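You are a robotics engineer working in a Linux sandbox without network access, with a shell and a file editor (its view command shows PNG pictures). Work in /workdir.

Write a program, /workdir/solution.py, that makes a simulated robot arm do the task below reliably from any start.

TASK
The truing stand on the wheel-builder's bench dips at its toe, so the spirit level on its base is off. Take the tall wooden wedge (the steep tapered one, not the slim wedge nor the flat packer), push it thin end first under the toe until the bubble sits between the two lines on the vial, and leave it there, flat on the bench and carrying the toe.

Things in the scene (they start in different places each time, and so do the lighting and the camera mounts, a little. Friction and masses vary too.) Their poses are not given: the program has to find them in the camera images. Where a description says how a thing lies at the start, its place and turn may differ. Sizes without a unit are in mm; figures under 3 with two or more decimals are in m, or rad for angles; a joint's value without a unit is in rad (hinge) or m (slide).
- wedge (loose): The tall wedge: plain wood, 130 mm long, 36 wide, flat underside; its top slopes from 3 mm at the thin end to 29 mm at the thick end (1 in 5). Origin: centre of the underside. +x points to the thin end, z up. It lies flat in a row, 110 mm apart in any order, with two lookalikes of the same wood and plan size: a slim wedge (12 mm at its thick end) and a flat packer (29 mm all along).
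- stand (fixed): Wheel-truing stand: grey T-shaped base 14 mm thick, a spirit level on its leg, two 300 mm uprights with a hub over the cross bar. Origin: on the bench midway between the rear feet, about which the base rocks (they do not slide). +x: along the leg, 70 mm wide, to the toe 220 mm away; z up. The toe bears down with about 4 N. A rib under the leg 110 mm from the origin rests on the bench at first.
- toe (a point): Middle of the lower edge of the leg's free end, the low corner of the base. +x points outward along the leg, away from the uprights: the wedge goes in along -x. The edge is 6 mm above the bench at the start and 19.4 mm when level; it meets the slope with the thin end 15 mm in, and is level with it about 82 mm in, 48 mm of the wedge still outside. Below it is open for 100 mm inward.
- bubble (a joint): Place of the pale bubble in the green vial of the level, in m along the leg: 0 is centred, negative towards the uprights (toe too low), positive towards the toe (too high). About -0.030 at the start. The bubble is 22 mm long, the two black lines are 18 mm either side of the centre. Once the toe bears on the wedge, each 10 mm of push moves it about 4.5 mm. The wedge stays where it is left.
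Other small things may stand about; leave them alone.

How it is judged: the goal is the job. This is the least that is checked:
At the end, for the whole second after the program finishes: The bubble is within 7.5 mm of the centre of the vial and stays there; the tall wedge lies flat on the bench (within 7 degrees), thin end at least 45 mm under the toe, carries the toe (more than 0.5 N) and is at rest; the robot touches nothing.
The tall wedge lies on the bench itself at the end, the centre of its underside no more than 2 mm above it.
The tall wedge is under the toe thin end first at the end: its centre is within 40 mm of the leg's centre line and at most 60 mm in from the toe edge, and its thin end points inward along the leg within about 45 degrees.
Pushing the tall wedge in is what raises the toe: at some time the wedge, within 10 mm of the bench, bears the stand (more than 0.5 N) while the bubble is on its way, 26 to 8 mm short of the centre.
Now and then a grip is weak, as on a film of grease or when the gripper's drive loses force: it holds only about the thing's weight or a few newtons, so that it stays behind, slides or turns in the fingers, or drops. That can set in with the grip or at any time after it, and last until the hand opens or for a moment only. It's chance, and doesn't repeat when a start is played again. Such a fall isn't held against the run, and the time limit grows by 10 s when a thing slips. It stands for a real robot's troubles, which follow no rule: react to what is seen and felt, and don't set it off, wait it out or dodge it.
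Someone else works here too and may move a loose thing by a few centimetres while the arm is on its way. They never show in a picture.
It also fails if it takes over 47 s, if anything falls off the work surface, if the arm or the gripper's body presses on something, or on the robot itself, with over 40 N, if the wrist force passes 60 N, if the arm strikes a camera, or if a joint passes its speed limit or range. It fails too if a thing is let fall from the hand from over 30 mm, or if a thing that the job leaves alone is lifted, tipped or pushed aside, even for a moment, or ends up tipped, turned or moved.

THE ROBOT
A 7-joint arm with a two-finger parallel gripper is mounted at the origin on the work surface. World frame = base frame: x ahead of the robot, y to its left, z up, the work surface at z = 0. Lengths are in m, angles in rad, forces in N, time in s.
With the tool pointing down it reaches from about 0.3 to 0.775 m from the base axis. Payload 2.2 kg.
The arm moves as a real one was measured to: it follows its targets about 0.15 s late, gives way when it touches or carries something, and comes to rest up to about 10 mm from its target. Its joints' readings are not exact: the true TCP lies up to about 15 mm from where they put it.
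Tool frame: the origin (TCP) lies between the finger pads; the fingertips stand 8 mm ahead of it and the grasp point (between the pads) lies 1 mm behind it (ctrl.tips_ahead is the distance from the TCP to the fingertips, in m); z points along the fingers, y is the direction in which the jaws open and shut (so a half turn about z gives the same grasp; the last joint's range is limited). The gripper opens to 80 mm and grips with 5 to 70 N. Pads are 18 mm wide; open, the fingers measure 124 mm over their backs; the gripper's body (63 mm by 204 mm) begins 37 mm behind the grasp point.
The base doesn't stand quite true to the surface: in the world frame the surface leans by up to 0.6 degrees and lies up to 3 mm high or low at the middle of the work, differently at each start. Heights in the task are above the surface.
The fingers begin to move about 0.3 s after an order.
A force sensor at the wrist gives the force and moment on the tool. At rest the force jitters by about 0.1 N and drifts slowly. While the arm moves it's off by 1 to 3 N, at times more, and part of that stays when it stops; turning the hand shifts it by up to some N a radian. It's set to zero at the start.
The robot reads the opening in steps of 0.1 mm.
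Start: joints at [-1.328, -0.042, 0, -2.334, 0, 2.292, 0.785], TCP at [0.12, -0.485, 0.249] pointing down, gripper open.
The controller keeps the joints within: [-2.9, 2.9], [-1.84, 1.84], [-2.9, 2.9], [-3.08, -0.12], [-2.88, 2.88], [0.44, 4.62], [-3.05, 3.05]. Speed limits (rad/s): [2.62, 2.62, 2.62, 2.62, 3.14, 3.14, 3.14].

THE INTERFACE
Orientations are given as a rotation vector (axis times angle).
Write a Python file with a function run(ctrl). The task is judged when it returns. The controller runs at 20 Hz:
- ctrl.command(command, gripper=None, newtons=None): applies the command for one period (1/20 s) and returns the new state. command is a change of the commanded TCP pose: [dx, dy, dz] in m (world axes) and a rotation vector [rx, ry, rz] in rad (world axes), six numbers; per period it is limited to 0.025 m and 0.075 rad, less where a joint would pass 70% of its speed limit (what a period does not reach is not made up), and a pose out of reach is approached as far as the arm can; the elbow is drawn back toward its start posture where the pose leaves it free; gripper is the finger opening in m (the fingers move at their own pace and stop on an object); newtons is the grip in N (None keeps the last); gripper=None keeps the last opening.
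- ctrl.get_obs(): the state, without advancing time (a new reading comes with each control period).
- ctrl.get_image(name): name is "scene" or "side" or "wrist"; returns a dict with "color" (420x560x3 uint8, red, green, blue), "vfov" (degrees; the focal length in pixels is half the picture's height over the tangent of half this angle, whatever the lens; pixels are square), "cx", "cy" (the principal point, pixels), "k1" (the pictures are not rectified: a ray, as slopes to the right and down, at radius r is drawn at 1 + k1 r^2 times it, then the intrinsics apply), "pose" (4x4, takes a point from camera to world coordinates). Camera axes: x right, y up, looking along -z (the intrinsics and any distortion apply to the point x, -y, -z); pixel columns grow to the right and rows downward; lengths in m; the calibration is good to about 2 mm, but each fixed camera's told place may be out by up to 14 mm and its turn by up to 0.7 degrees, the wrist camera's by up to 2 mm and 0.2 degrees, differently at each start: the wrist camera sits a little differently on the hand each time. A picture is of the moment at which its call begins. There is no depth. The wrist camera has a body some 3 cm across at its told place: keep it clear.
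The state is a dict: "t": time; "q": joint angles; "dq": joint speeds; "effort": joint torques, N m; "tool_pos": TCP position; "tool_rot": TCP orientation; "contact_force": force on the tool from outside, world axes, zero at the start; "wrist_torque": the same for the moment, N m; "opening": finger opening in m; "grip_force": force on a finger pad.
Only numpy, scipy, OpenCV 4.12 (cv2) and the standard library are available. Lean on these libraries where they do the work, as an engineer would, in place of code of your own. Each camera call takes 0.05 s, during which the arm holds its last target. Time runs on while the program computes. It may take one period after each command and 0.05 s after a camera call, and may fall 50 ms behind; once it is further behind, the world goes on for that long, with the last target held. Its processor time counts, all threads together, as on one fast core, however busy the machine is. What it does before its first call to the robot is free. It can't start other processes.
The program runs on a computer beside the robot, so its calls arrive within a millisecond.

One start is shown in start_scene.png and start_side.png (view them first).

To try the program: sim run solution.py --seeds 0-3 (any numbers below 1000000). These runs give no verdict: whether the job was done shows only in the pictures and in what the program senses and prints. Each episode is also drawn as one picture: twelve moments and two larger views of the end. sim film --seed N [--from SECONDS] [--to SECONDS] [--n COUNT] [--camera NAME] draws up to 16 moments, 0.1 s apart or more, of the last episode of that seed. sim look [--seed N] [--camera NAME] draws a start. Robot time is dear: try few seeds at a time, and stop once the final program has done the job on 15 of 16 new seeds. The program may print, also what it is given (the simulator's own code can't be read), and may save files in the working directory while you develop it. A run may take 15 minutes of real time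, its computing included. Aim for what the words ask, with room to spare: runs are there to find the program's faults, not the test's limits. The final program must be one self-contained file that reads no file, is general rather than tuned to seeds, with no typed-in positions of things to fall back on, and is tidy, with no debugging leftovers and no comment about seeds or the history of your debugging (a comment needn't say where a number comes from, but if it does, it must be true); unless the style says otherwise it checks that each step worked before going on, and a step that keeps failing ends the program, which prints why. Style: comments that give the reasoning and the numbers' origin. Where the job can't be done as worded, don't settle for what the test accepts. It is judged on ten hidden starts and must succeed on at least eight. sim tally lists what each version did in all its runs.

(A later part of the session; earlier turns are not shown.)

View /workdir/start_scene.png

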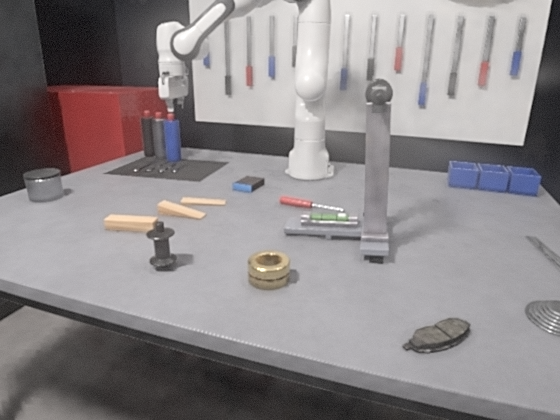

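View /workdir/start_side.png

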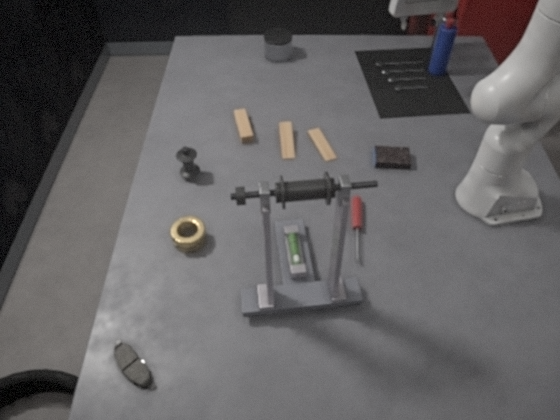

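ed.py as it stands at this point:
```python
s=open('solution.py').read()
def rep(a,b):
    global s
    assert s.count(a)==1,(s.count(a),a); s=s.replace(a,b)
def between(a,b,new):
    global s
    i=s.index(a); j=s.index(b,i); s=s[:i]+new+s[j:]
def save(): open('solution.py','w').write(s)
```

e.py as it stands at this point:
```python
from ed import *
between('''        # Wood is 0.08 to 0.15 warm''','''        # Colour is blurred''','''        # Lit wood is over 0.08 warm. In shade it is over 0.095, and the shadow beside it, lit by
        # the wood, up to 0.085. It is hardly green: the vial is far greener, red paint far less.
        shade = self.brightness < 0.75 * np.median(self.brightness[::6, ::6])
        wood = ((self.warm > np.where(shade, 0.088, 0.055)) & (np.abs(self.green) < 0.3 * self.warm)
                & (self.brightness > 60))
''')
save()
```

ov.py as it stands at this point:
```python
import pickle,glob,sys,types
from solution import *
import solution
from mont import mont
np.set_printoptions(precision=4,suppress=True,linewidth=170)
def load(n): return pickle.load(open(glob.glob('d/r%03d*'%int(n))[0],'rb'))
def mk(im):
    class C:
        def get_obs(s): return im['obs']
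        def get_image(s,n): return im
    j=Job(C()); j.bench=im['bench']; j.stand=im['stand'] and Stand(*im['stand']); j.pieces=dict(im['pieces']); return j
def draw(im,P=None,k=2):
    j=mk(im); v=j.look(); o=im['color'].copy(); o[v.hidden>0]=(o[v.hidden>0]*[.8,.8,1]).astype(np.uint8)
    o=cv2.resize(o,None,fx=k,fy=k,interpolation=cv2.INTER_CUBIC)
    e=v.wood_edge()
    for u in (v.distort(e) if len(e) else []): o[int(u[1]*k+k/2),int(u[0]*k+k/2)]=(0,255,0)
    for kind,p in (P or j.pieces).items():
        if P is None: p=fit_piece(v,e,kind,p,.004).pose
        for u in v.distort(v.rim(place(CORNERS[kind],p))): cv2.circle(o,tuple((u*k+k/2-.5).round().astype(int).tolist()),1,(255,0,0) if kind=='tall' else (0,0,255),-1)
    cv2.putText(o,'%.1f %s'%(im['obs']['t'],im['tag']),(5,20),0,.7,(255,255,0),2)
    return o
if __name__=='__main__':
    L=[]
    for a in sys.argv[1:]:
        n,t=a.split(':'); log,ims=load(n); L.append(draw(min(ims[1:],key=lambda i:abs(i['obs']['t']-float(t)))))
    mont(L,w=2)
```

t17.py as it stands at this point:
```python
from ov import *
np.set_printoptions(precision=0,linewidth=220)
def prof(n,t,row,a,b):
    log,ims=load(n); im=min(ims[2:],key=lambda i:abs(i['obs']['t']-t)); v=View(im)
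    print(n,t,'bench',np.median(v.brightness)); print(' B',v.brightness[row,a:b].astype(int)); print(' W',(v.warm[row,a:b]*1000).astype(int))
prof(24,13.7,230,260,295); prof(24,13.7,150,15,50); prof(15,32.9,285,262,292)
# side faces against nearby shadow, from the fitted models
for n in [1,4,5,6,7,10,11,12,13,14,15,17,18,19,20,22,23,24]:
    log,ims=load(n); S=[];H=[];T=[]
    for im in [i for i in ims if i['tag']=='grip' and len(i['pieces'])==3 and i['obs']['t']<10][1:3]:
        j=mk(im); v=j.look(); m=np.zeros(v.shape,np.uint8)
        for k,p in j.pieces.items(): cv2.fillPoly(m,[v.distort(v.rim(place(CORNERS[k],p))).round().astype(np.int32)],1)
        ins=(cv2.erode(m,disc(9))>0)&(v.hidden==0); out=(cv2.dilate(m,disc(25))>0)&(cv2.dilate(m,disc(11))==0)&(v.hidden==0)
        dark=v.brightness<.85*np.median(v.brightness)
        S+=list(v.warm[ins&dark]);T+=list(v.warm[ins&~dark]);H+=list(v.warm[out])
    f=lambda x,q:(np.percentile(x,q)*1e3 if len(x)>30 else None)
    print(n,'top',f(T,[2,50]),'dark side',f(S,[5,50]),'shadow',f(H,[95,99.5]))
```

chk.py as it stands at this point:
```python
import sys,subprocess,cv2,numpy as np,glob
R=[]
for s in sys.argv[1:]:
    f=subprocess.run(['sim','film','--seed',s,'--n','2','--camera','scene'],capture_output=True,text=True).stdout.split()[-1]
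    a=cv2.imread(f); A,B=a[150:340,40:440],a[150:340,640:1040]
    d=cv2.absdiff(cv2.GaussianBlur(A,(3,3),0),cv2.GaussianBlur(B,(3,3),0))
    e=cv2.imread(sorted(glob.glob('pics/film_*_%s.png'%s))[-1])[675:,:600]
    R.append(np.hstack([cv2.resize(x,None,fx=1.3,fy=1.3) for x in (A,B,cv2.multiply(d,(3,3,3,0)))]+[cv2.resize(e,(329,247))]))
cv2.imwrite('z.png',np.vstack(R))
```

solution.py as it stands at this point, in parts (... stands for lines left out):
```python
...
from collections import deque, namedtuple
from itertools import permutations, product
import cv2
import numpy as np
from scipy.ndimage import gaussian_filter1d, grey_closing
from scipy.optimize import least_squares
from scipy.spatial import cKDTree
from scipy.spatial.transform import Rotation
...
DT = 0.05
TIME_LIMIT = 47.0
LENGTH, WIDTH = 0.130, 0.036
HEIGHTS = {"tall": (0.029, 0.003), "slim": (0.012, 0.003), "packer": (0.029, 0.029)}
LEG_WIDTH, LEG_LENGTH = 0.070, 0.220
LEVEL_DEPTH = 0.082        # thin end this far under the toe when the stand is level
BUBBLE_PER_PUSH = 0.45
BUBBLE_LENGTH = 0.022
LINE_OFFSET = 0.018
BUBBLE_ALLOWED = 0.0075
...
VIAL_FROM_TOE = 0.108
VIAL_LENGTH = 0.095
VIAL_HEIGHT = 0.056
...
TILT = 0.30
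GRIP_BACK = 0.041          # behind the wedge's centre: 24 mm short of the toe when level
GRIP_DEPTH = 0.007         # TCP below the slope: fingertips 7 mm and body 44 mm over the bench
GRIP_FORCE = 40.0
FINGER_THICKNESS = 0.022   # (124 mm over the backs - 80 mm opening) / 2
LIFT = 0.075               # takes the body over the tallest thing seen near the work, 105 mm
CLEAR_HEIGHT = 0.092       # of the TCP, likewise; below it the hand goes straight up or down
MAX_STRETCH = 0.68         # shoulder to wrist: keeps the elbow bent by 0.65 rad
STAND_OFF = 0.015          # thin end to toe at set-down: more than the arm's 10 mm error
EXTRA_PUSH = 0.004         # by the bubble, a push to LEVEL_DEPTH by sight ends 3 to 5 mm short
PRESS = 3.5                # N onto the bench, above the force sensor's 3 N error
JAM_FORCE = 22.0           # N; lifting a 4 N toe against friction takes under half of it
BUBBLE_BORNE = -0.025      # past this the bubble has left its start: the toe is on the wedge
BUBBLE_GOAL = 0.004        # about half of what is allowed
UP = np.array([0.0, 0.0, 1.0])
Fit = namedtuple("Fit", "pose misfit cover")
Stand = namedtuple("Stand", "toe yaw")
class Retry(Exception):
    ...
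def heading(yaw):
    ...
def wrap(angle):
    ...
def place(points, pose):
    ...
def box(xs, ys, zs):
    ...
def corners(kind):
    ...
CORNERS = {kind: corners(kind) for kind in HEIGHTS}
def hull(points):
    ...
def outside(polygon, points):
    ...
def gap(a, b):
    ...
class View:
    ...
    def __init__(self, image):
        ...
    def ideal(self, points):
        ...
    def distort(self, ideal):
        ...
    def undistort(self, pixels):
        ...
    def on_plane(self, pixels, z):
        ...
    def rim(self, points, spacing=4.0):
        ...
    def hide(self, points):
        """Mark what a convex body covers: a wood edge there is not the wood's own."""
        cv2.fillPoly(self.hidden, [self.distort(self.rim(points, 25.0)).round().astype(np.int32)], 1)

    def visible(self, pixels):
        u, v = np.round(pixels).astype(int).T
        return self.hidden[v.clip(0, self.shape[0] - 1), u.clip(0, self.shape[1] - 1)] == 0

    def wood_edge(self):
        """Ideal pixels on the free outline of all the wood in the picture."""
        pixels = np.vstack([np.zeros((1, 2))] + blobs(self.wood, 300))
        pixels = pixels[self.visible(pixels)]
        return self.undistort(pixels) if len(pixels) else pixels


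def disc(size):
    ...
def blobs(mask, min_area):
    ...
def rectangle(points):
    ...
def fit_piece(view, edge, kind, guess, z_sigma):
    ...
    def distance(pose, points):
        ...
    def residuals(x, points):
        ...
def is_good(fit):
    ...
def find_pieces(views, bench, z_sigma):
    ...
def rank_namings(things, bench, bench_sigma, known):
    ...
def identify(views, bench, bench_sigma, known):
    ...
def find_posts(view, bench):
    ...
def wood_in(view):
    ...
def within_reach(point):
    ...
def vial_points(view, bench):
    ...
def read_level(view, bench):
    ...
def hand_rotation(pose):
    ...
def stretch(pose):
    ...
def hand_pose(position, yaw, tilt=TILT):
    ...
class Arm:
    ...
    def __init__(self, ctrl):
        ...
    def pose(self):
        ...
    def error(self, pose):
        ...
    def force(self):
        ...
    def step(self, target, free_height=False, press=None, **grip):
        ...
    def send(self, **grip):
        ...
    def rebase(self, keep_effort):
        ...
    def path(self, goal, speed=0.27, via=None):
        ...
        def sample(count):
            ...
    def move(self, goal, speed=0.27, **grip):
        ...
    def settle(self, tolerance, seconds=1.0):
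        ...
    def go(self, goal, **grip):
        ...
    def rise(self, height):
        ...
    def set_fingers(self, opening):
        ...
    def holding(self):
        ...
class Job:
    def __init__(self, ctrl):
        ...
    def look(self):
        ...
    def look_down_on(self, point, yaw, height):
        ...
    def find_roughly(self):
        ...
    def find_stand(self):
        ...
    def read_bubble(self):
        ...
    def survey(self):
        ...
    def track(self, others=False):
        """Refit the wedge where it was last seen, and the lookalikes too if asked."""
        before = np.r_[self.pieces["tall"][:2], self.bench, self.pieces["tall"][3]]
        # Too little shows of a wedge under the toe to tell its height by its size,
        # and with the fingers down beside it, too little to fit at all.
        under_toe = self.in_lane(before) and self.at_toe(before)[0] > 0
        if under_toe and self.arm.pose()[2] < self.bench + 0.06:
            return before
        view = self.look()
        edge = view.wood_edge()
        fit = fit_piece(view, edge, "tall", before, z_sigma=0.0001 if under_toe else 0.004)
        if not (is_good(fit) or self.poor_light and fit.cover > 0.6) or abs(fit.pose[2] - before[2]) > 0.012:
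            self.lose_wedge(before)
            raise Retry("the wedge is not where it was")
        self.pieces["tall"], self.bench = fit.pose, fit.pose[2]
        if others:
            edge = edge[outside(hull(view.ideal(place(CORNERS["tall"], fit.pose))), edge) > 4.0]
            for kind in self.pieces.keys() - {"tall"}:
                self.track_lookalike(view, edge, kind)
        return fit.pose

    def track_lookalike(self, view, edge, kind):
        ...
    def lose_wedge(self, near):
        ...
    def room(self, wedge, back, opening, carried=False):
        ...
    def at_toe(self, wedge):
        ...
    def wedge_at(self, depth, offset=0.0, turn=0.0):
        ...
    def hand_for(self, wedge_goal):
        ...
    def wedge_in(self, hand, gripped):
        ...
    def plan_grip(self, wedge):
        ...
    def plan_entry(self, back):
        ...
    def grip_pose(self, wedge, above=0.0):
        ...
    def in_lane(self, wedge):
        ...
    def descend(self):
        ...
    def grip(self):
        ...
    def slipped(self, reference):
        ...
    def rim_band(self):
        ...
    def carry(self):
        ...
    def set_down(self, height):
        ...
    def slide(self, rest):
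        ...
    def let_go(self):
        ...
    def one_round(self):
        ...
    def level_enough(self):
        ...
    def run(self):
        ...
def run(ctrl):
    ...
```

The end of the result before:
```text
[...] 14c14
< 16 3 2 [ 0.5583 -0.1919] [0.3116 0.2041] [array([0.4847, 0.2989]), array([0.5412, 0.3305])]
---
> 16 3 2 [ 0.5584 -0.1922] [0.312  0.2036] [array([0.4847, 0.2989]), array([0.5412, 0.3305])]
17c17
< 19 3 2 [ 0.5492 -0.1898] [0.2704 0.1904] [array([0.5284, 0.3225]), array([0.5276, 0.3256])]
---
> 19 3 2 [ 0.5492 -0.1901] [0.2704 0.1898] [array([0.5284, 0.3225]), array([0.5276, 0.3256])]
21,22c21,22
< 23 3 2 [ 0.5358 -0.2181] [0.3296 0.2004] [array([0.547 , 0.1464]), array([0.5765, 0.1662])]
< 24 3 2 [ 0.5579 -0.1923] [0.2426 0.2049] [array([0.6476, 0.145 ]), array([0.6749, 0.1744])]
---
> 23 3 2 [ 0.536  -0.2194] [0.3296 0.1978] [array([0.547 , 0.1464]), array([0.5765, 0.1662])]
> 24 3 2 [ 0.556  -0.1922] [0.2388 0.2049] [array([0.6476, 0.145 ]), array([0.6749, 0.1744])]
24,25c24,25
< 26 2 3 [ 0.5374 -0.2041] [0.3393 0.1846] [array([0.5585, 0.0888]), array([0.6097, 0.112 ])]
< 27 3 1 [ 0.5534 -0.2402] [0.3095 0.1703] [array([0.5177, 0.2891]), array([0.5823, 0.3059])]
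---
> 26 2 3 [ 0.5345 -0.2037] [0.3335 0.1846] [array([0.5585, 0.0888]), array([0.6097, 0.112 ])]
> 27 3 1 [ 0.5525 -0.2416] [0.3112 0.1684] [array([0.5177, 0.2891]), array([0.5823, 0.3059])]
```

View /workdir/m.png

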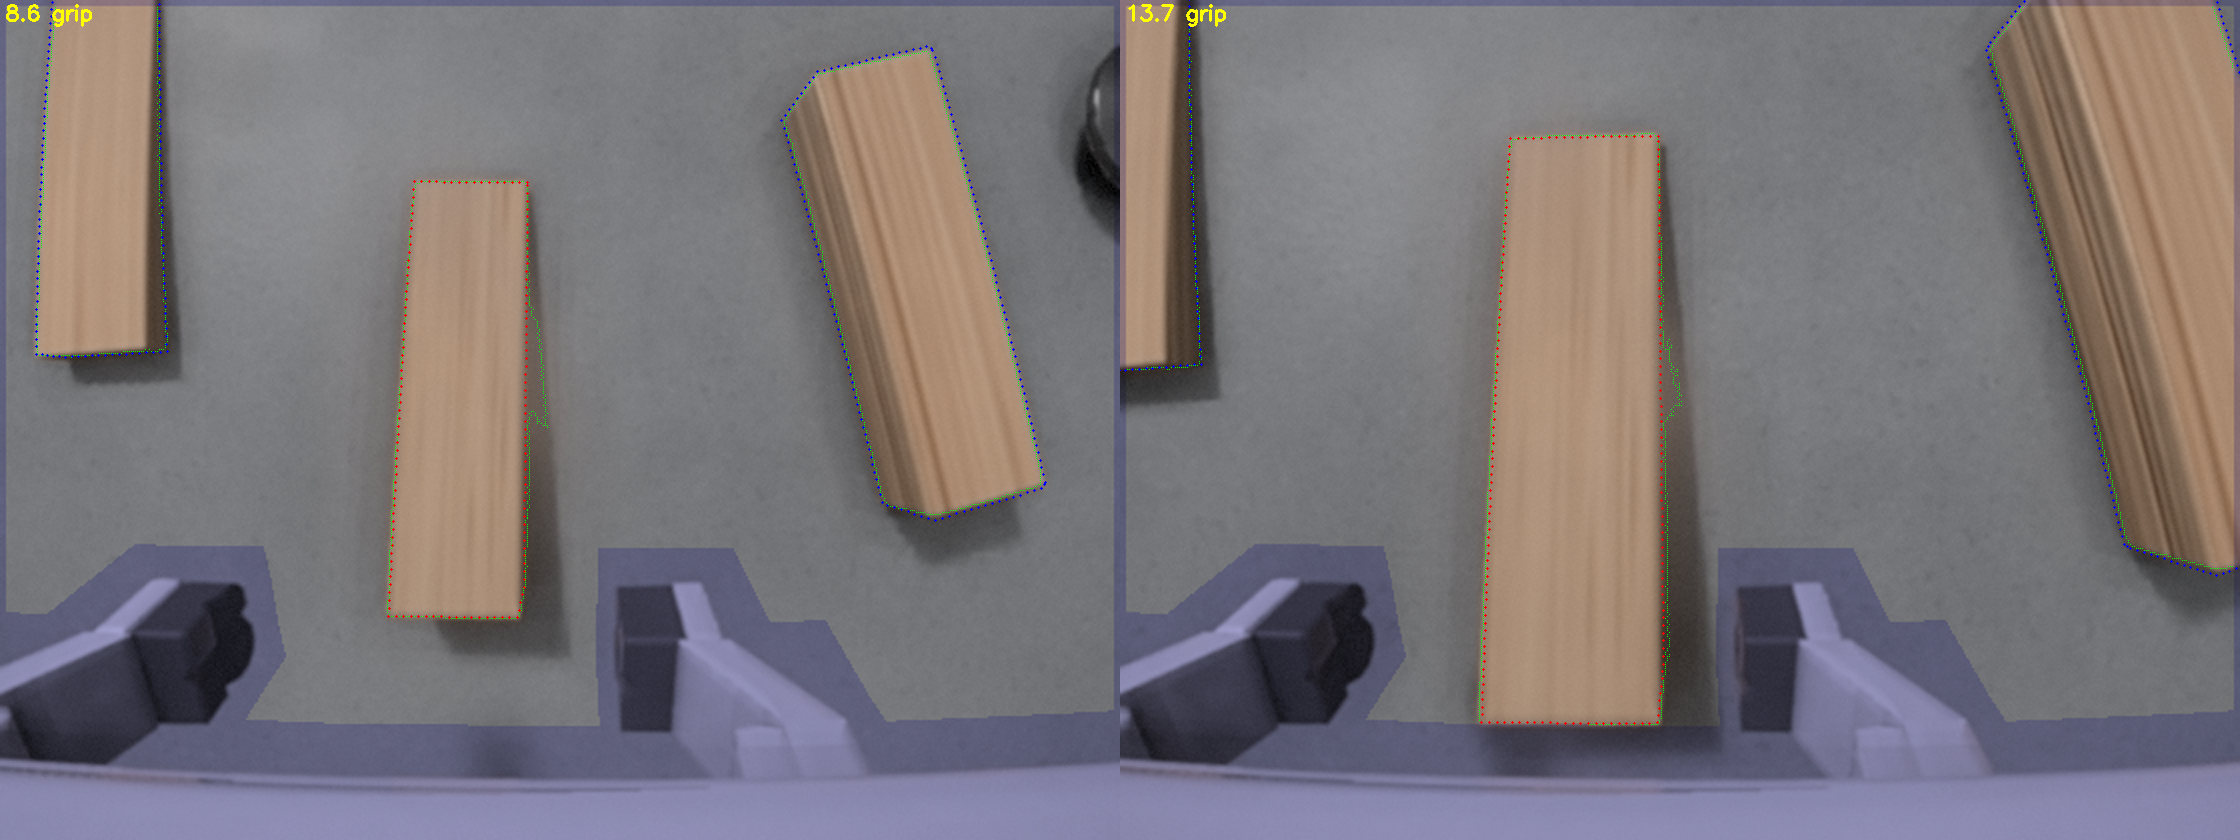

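```bash
cd /workdir && cp prev.py solution.py && cat > e.py <<'E'
from ed import *
rep('''        # Wood is 0.08 to 0.15 warm, the shadow beside it up to 0.05. It is hardly green: the
        # vial is far greener, red paint far less.''','''        # Wood is 0.08 to 0.17 warm, the shadow beside it mostly under 0.05. It is hardly green:
        # the vial is far greener, red paint far less.''')
between('''    def wood_edge(self):''','''        pixels = pixels[self.visible(pixels)]''','''    def wood_edge(self, lit_only=False):
        """Ideal pixels on the free outline of all the wood in the picture, or of its lit faces."""
        wood = self.wood
        if lit_only and wood.any():
            wood = wood & (self.brightness > 0.75 * np.median(self.brightness[wood > 0]))
        pixels = np.vstack([np.zeros((1, 2))] + blobs(wood, 300))
''')
rep('''        fit = fit_piece(view, edge, "tall", before, z_sigma=0.0001 if under_toe else 0.004)
''','''        z_sigma = 0.0001 if under_toe else 0.004
        fit = fit_piece(view, edge, "tall", before, z_sigma)
        if fit.cover < 0.97 or fit.misfit > 1.0:
            # Light thrown back by the wood can tint its shadow as warm as wood. From above,
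            # the lit top alone gives the outline.
            lit = fit_piece(view, view.wood_edge(lit_only=True), "tall", before, z_sigma)
            fit = min(fit, lit, key=lambda option: option.misfit + 10 * (1 - option.cover))
''')
save()
E
python3 e.py; cat > t17.py <<'E'
from ov import *
import time
for n in [0,1,3,4,5,6,7,8,10,11,12,13,14,15,17,18,19,20,21,22,23,24]:
    log,ims=load(n); k=0
    for i in ims:
        if i['name']=='wrist' and i['tag'] in('grip','slide') and 'tall' in i['pieces'] and not (n==3 and i['obs']['t']>23):
            j=mk(i); v=j.look(); p=i['pieces']['tall']; ut=j.in_lane(p) and j.at_toe(p)[0]>0
            if ut and i['obs']['tool_pos'][2]<j.bench+.06: continue
            g=np.r_[p[:2],j.bench,p[3]]; z=.0001 if ut else .004
            f=fit_piece(v,v.wood_edge(),'tall',g,z); t=time.process_time(); l=fit_piece(v,v.wood_edge(True),'tall',g,z); t=time.process_time()-t
            if f.cover<.97 or f.misfit>1 or k==2: print(n,round(i['obs']['t'],1),'%.2f %.2f | %.2f %.2f'%(f.misfit,f.cover,l.misfit,l.cover),((l.pose-f.pose)*1e3).round(1),'vs before',((l.pose-g)*1e3).round(1),round(t,3))
            k+=1
E
python3 t17.py
```

```text
0 9.5 0.66 1.00 | 1.46 1.00 [-0.4  0.4 -0.1 -1.3] vs before [-1.3  1.9 -3.1 -6.5] 0.008
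0 10.7 2.08 0.99 | 0.79 1.00 [ -2.7   3.8  -7.1 -14.9] vs before [ -2.7   4.8  -8.2 -12. ] 0.009
1 6.7 0.38 1.00 | 0.43 1.00 [ 0.1  0.3 -0.4 -0.3] vs before [ 0.2  1.1 -1.2  1.9] 0.009
1 7.9 1.41 0.99 | 0.69 1.00 [-0.9  1.4 -3.9 -0.3] vs before [-0.9  2.3 -5.1  0.5] 0.009
1 8.5 1.61 0.99 | 1.63 1.00 [-0.1  0.4 -0.7 -0.7] vs before [ 0.   1.  -1.5  0. ] 0.008
1 9.3 1.32 1.00 | 1.31 1.00 [-0.   0.2 -0.3  0.9] vs before [ 0.7  1.5 -2.  15.6] 0.008
3 7.5 0.45 1.00 | 0.45 1.00 [-0.1  0.1 -0.3 -0.6] vs before [-0.   1.  -1.7 -1.8] 0.008
3 8.7 1.40 0.99 | 1.98 0.98 [-0.1  0.1  0.3 -2.9] vs before [-0.1  0.8 -0.4 -3.9] 0.008
3 9.1 1.06 1.00 | 1.71 1.00 [-0.1  0.   0.4 -3.4] vs before [-0.2  0.6 -0.8 -2.6] 0.009
3 22.4 0.74 0.58 | 0.83 0.58 [-0.1 -0.  -0.   0.5] vs before [  1.6  -0.2  -0.  -12.4] 0.008
4 9.3 0.50 1.00 | 0.49 1.00 [-0.3  0.3 -0.2 -1.8] vs before [-0.2  0.5  0.1 -0.2] 0.008
5 8.7 0.37 1.00 | 1.00 0.93 [-0.2  0.   0.5 -7. ] vs before [-0.1  0.4  0.4 -5.8] 0.008
6 9.6 0.28 1.00 | 1.00 0.96 [-0.2  0.1  0.3 -5.7] vs before [-0.1  0.4  0.1 -7.1] 0.007
7 9.0 0.46 1.00 | 1.12 1.00 [-0.2  0.2  0.5 -0.9] vs before [-0.1  0.5  0.9 -1.3] 0.007
8 8.8 0.45 1.00 | 0.94 1.00 [-0.2  0.2  0.3  0.5] vs before [-0.1  0.4  0.5 -1.6] 0.007
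8 22.7 1.34 0.99 | 2.37 0.83 [-0.3  0.1  0.9  0.1] vs before [  0.1   1.8   5.1 -11.8] 0.009
10 9.1 0.39 1.00 | 1.00 1.00 [-0.1  0.1  1.  -2.4] vs before [0.3 0.2 1.  1.4] 0.006
11 8.6 0.37 1.00 | 0.52 1.00 [ 0.1  0.3 -0.5 -0. ] vs before [ 0.1  0.4 -0.5  0.3] 0.007
12 8.6 0.37 1.00 | 0.33 1.00 [-0.1  0.2 -0.8  0.2] vs before [ 0.1  0.4 -1.  -0.3] 0.006
13 9.5 0.52 1.00 | 1.88 0.75 [-0.2  0.1  1.8  0.4] vs before [0.1 0.  3.1 0.8] 0.008
14 8.8 0.29 1.00 | 0.52 1.00 [-0.2  0.1  0.2 -1.4] vs before [-0.1  0.3 -0.1 -0.6] 0.006
15 10.7 0.58 1.00 | 0.57 1.00 [-0.3  0.5 -0.  -1.1] vs before [-0.5  0.5 -0.  -1.1] 0.006
15 12.3 1.72 0.95 | 0.65 1.00 [-0.9  2.2 -3.6 -8.3] vs before [-0.8  1.9 -3.  -6.5] 0.008
15 12.8 1.76 0.88 | 0.58 1.00 [-1.   2.6 -4.1 -8.5] vs before [-0.9  2.2 -3.2 -5.8] 0.008
15 13.6 1.54 0.97 | 0.83 1.00 [-0.7  1.6 -2.1 -9.5] vs before [ 0.8  2.  -2.5  8.6] 0.008
15 20.2 1.15 0.95 | 1.25 1.00 [-0.8  0.7 -0.9 -5. ] vs before [-1.   0.8 -2.1 -4.9] 0.008
15 27.5 0.72 0.55 | 0.65 0.53 [-0.8 -0.2 -0.  15.4] vs before [-0.8 -0.2 -0.  -0.7] 0.006
17 8.9 0.36 1.00 | 0.52 0.75 [-0.2  0.2 -0.1 -1.1] vs before [ 0.   0.5 -0.1 -0.8] 0.007
18 9.8 0.55 1.00 | 0.87 0.58 [-0.1  0.   0.2  4.6] vs before [-0.4  0.1 -0.6  2. ] 0.008
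19 10.9 0.55 1.00 | 0.78 1.00 [-0.3  0.4  0.4 -3.3] vs before [-0.5  0.8  0.5 -2.9] 0.007
19 12.5 1.29 0.93 | 1.10 1.00 [-0.3  0.7 -0.2 -3.8] vs before [-0.4  0.6 -0.4 -3.1] 0.008
19 12.8 0.80 0.90 | 1.13 0.97 [-0.5  1.6 -1.8 -3.4] vs before [-0.4  1.  -0.4 -4.5] 0.009
19 13.6 1.63 0.92 | 0.58 0.99 [-0.7  1.4 -2.  -8.4] vs before [-0.2  0.6 -1.9  8.4] 0.007
19 20.4 1.15 0.94 | 0.53 1.00 [-1.  -0.2 -2.2 -4.5] vs before [-1.  -0.3 -2.9 -4.2] 0.009
20 8.5 0.35 1.00 | 1.12 1.00 [-0.5  0.6 -0.3 -4. ] vs before [-0.3  0.7 -0.3 -4.5] 0.007
21 8.4 0.36 1.00 | 0.34 1.00 [-0.   0.1 -0.3  0.2] vs before [ 0.   0.  -0.8 -1.1] 0.006
22 8.4 0.35 1.00 | 0.32 1.00 [-0.1  0.1 -0.3  0. ] vs before [ 0.   0.  -1.  -0.5] 0.007
23 9.0 0.40 1.00 | 0.85 0.61 [ 0.2  0.4 -0.6  3.5] vs before [ 0.3  0.7 -0.4  3.3] 0.008
24 8.6 1.25 0.79 | 0.96 1.00 [-0.4  0.1  1.6 -6.1] vs before [ -0.5   0.9   1.  -16.8] 0.007
24 12.1 1.22 0.79 | 0.75 1.00 [-0.4  0.2  1.4 -4. ] vs before [  0.4   1.5   0.4 -14. ] 0.008
24 12.5 1.37 0.81 | 0.55 1.00 [-0.4  0.2  1.  -2.3] vs before [-0.1  0.3  1.3 -1.5] 0.007
24 12.9 1.54 0.82 | 0.47 1.00 [-0.4  0.2  1.3 -3.9] vs before [-0.3  0.2  0.9 -1.3] 0.007
24 13.3 1.41 0.81 | 0.53 1.00 [-0.4  0.3  0.5 -1.8] vs before [-0.2  0.5  1.5 -3.5] 0.008
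24 13.7 1.95 0.37 | 0.96 1.00 [ -0.5   0.3   3.5 -10. ] vs before [-0.5  0.5  1.  -5.8] 0.008
```

```bash
cd /workdir && awk 'length>120' solution.py; sim run solution.py --seeds 2000 && python3 chk.py 2000
```

View /workdir/z.png

```text
seed 2000: ran (25.62 s, 0.28 s of it while the program computed)
  peaks (forces smoothed over 0.04 s; joint_speed as a share of its limit): {'wrist_N': 6.24, 'joint_speed': 0.42}; upsets: ['wedge was moved 18 mm at 1.9 s']
  printed:
    At 24.3 s the bubble is -0.0 mm from the centre.
    Done: the stand is level.
seed 2000 drawn, picture: /workdir/pics/film_93_2000.png
1 run
```

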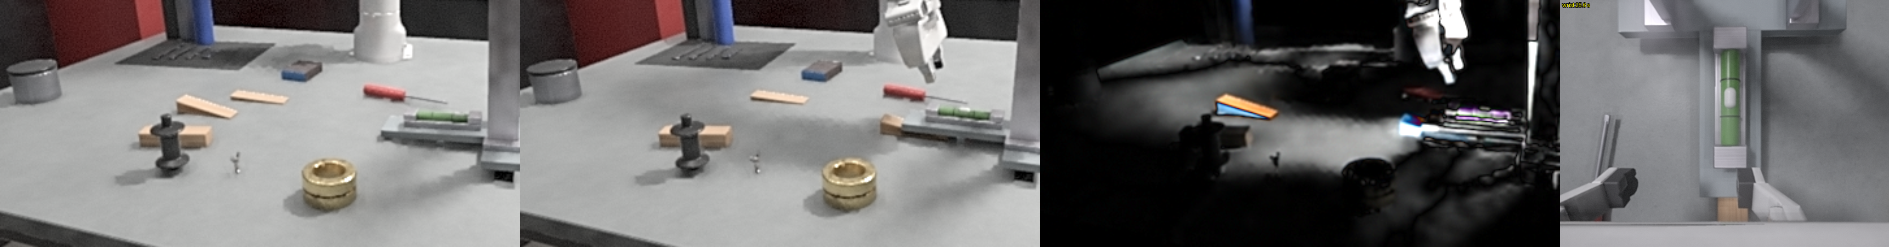

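```bash
cd /workdir && md5sum solution.py; sim run solution.py --seeds 3000-3007 && python3 chk.py 3000 3001 3002 3003 3004 3005 3006 3007
```

View /workdir/z.png

```text
f03ee86d57866dba4b2f204b67ca36de  solution.py
seed 3000: ran (26.09 s, 0.34 s of it while the program computed)
  peaks (forces smoothed over 0.04 s; joint_speed as a share of its limit): {'wrist_N': 6.88, 'joint_speed': 0.43}; upsets: ['wedge was moved 17 mm at 4.9 s']
  printed:
    At 24.7 s the bubble is -0.7 mm from the centre.
    Done: the stand is level.
seed 3001: ran (25.02 s, 0.27 s of it while the program computed)
  peaks (forces smoothed over 0.04 s; joint_speed as a share of its limit): {'wrist_N': 9.18, 'joint_speed': 0.35}
  printed:
    At 23.7 s the bubble is -0.5 mm from the centre.
    Done: the stand is level.
seed 3002: ran (24.08 s, 0.28 s of it while the program computed)
  peaks (forces smoothed over 0.04 s; joint_speed as a share of its limit): {'wrist_N': 7.46, 'joint_speed': 0.42}
  printed:
    At 22.7 s the bubble is +0.4 mm from the centre.
    Done: the stand is level.
seed 3003: ran (25.42 s, 0.27 s of it while the program computed)
  peaks (forces smoothed over 0.04 s; joint_speed as a share of its limit): {'wrist_N': 8.93, 'joint_speed': 0.35}
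  printed:
    At 24.1 s the bubble is +0.6 mm from the centre.
    Done: the stand is level.
seed 3004: ran (24.95 s, 0.25 s of it while the program computed)
  peaks (forces smoothed over 0.04 s; joint_speed as a share of its limit): {'wrist_N': 7.05, 'joint_speed': 0.35}
  printed:
    At 23.6 s the bubble is +0.1 mm from the centre.
    Done: the stand is level.
seed 3005: ran (34.38 s, 1.02 s of it while the program computed)
  peaks (forces smoothed over 0.04 s; joint_speed as a share of its limit): {'wrist_N': 3.24, 'joint_speed': 0.46}; upsets: ['wedge was moved 35 mm at 4.9 s']
  printed:
    At 9.5 s cannot tell which piece is the tall wedge.
    At 14.2 s cannot tell which piece is the tall wedge.
    At 18.9 s cannot tell which piece is the tall wedge.
    At 23.6 s cannot tell which piece is the tall wedge.
    At 28.4 s cannot tell which piece is the tall wedge.
    At 33.1 s cannot tell which piece is the tall wedge.
    Giving up: cannot tell which piece is the tall wedge.
seed 3006: ran (25.07 s, 0.28 s of it while the program computed)
  peaks (forces smoothed over 0.04 s; joint_speed as a share of its limit): {'wrist_N': 7.27, 'joint_speed': 0.44}; upsets: ['wedge was moved 27 mm at 4.5 s']
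  printed:
    At 23.7 s the bubble is +0.4 mm from the centre.
    Done: the stand is level.
seed 3007: ran (26.76 s, 0.26 s of it while the program computed)
  peaks (forces smoothed over 0.04 s; joint_speed as a share of its limit): {'wrist_N': 6.48, 'joint_speed': 0.44}; upsets: ['wedge was moved 22 mm at 5.5 s']
  printed:
    At 25.4 s the bubble is +1.6 mm from the centre.
    Done: the stand is level.
seed 3000 drawn, picture: /workdir/pics/film_101_3000.png
seed 3001 drawn, picture: /workdir/pics/film_101_3001.png
seed 3002 drawn, picture: /workdir/pics/film_101_3002.png
seed 3003 drawn, picture: /workdir/pics/film_101_3003.png
seed 3004 drawn, picture: /workdir/pics/film_101_3004.png
seed 3005 drawn, picture: /workdir/pics/film_101_3005.png
seed 3006 drawn, picture: /workdir/pics/film_101_3006.png
seed 3007 drawn, picture: /workdir/pics/film_101_3007.png
8 run
```

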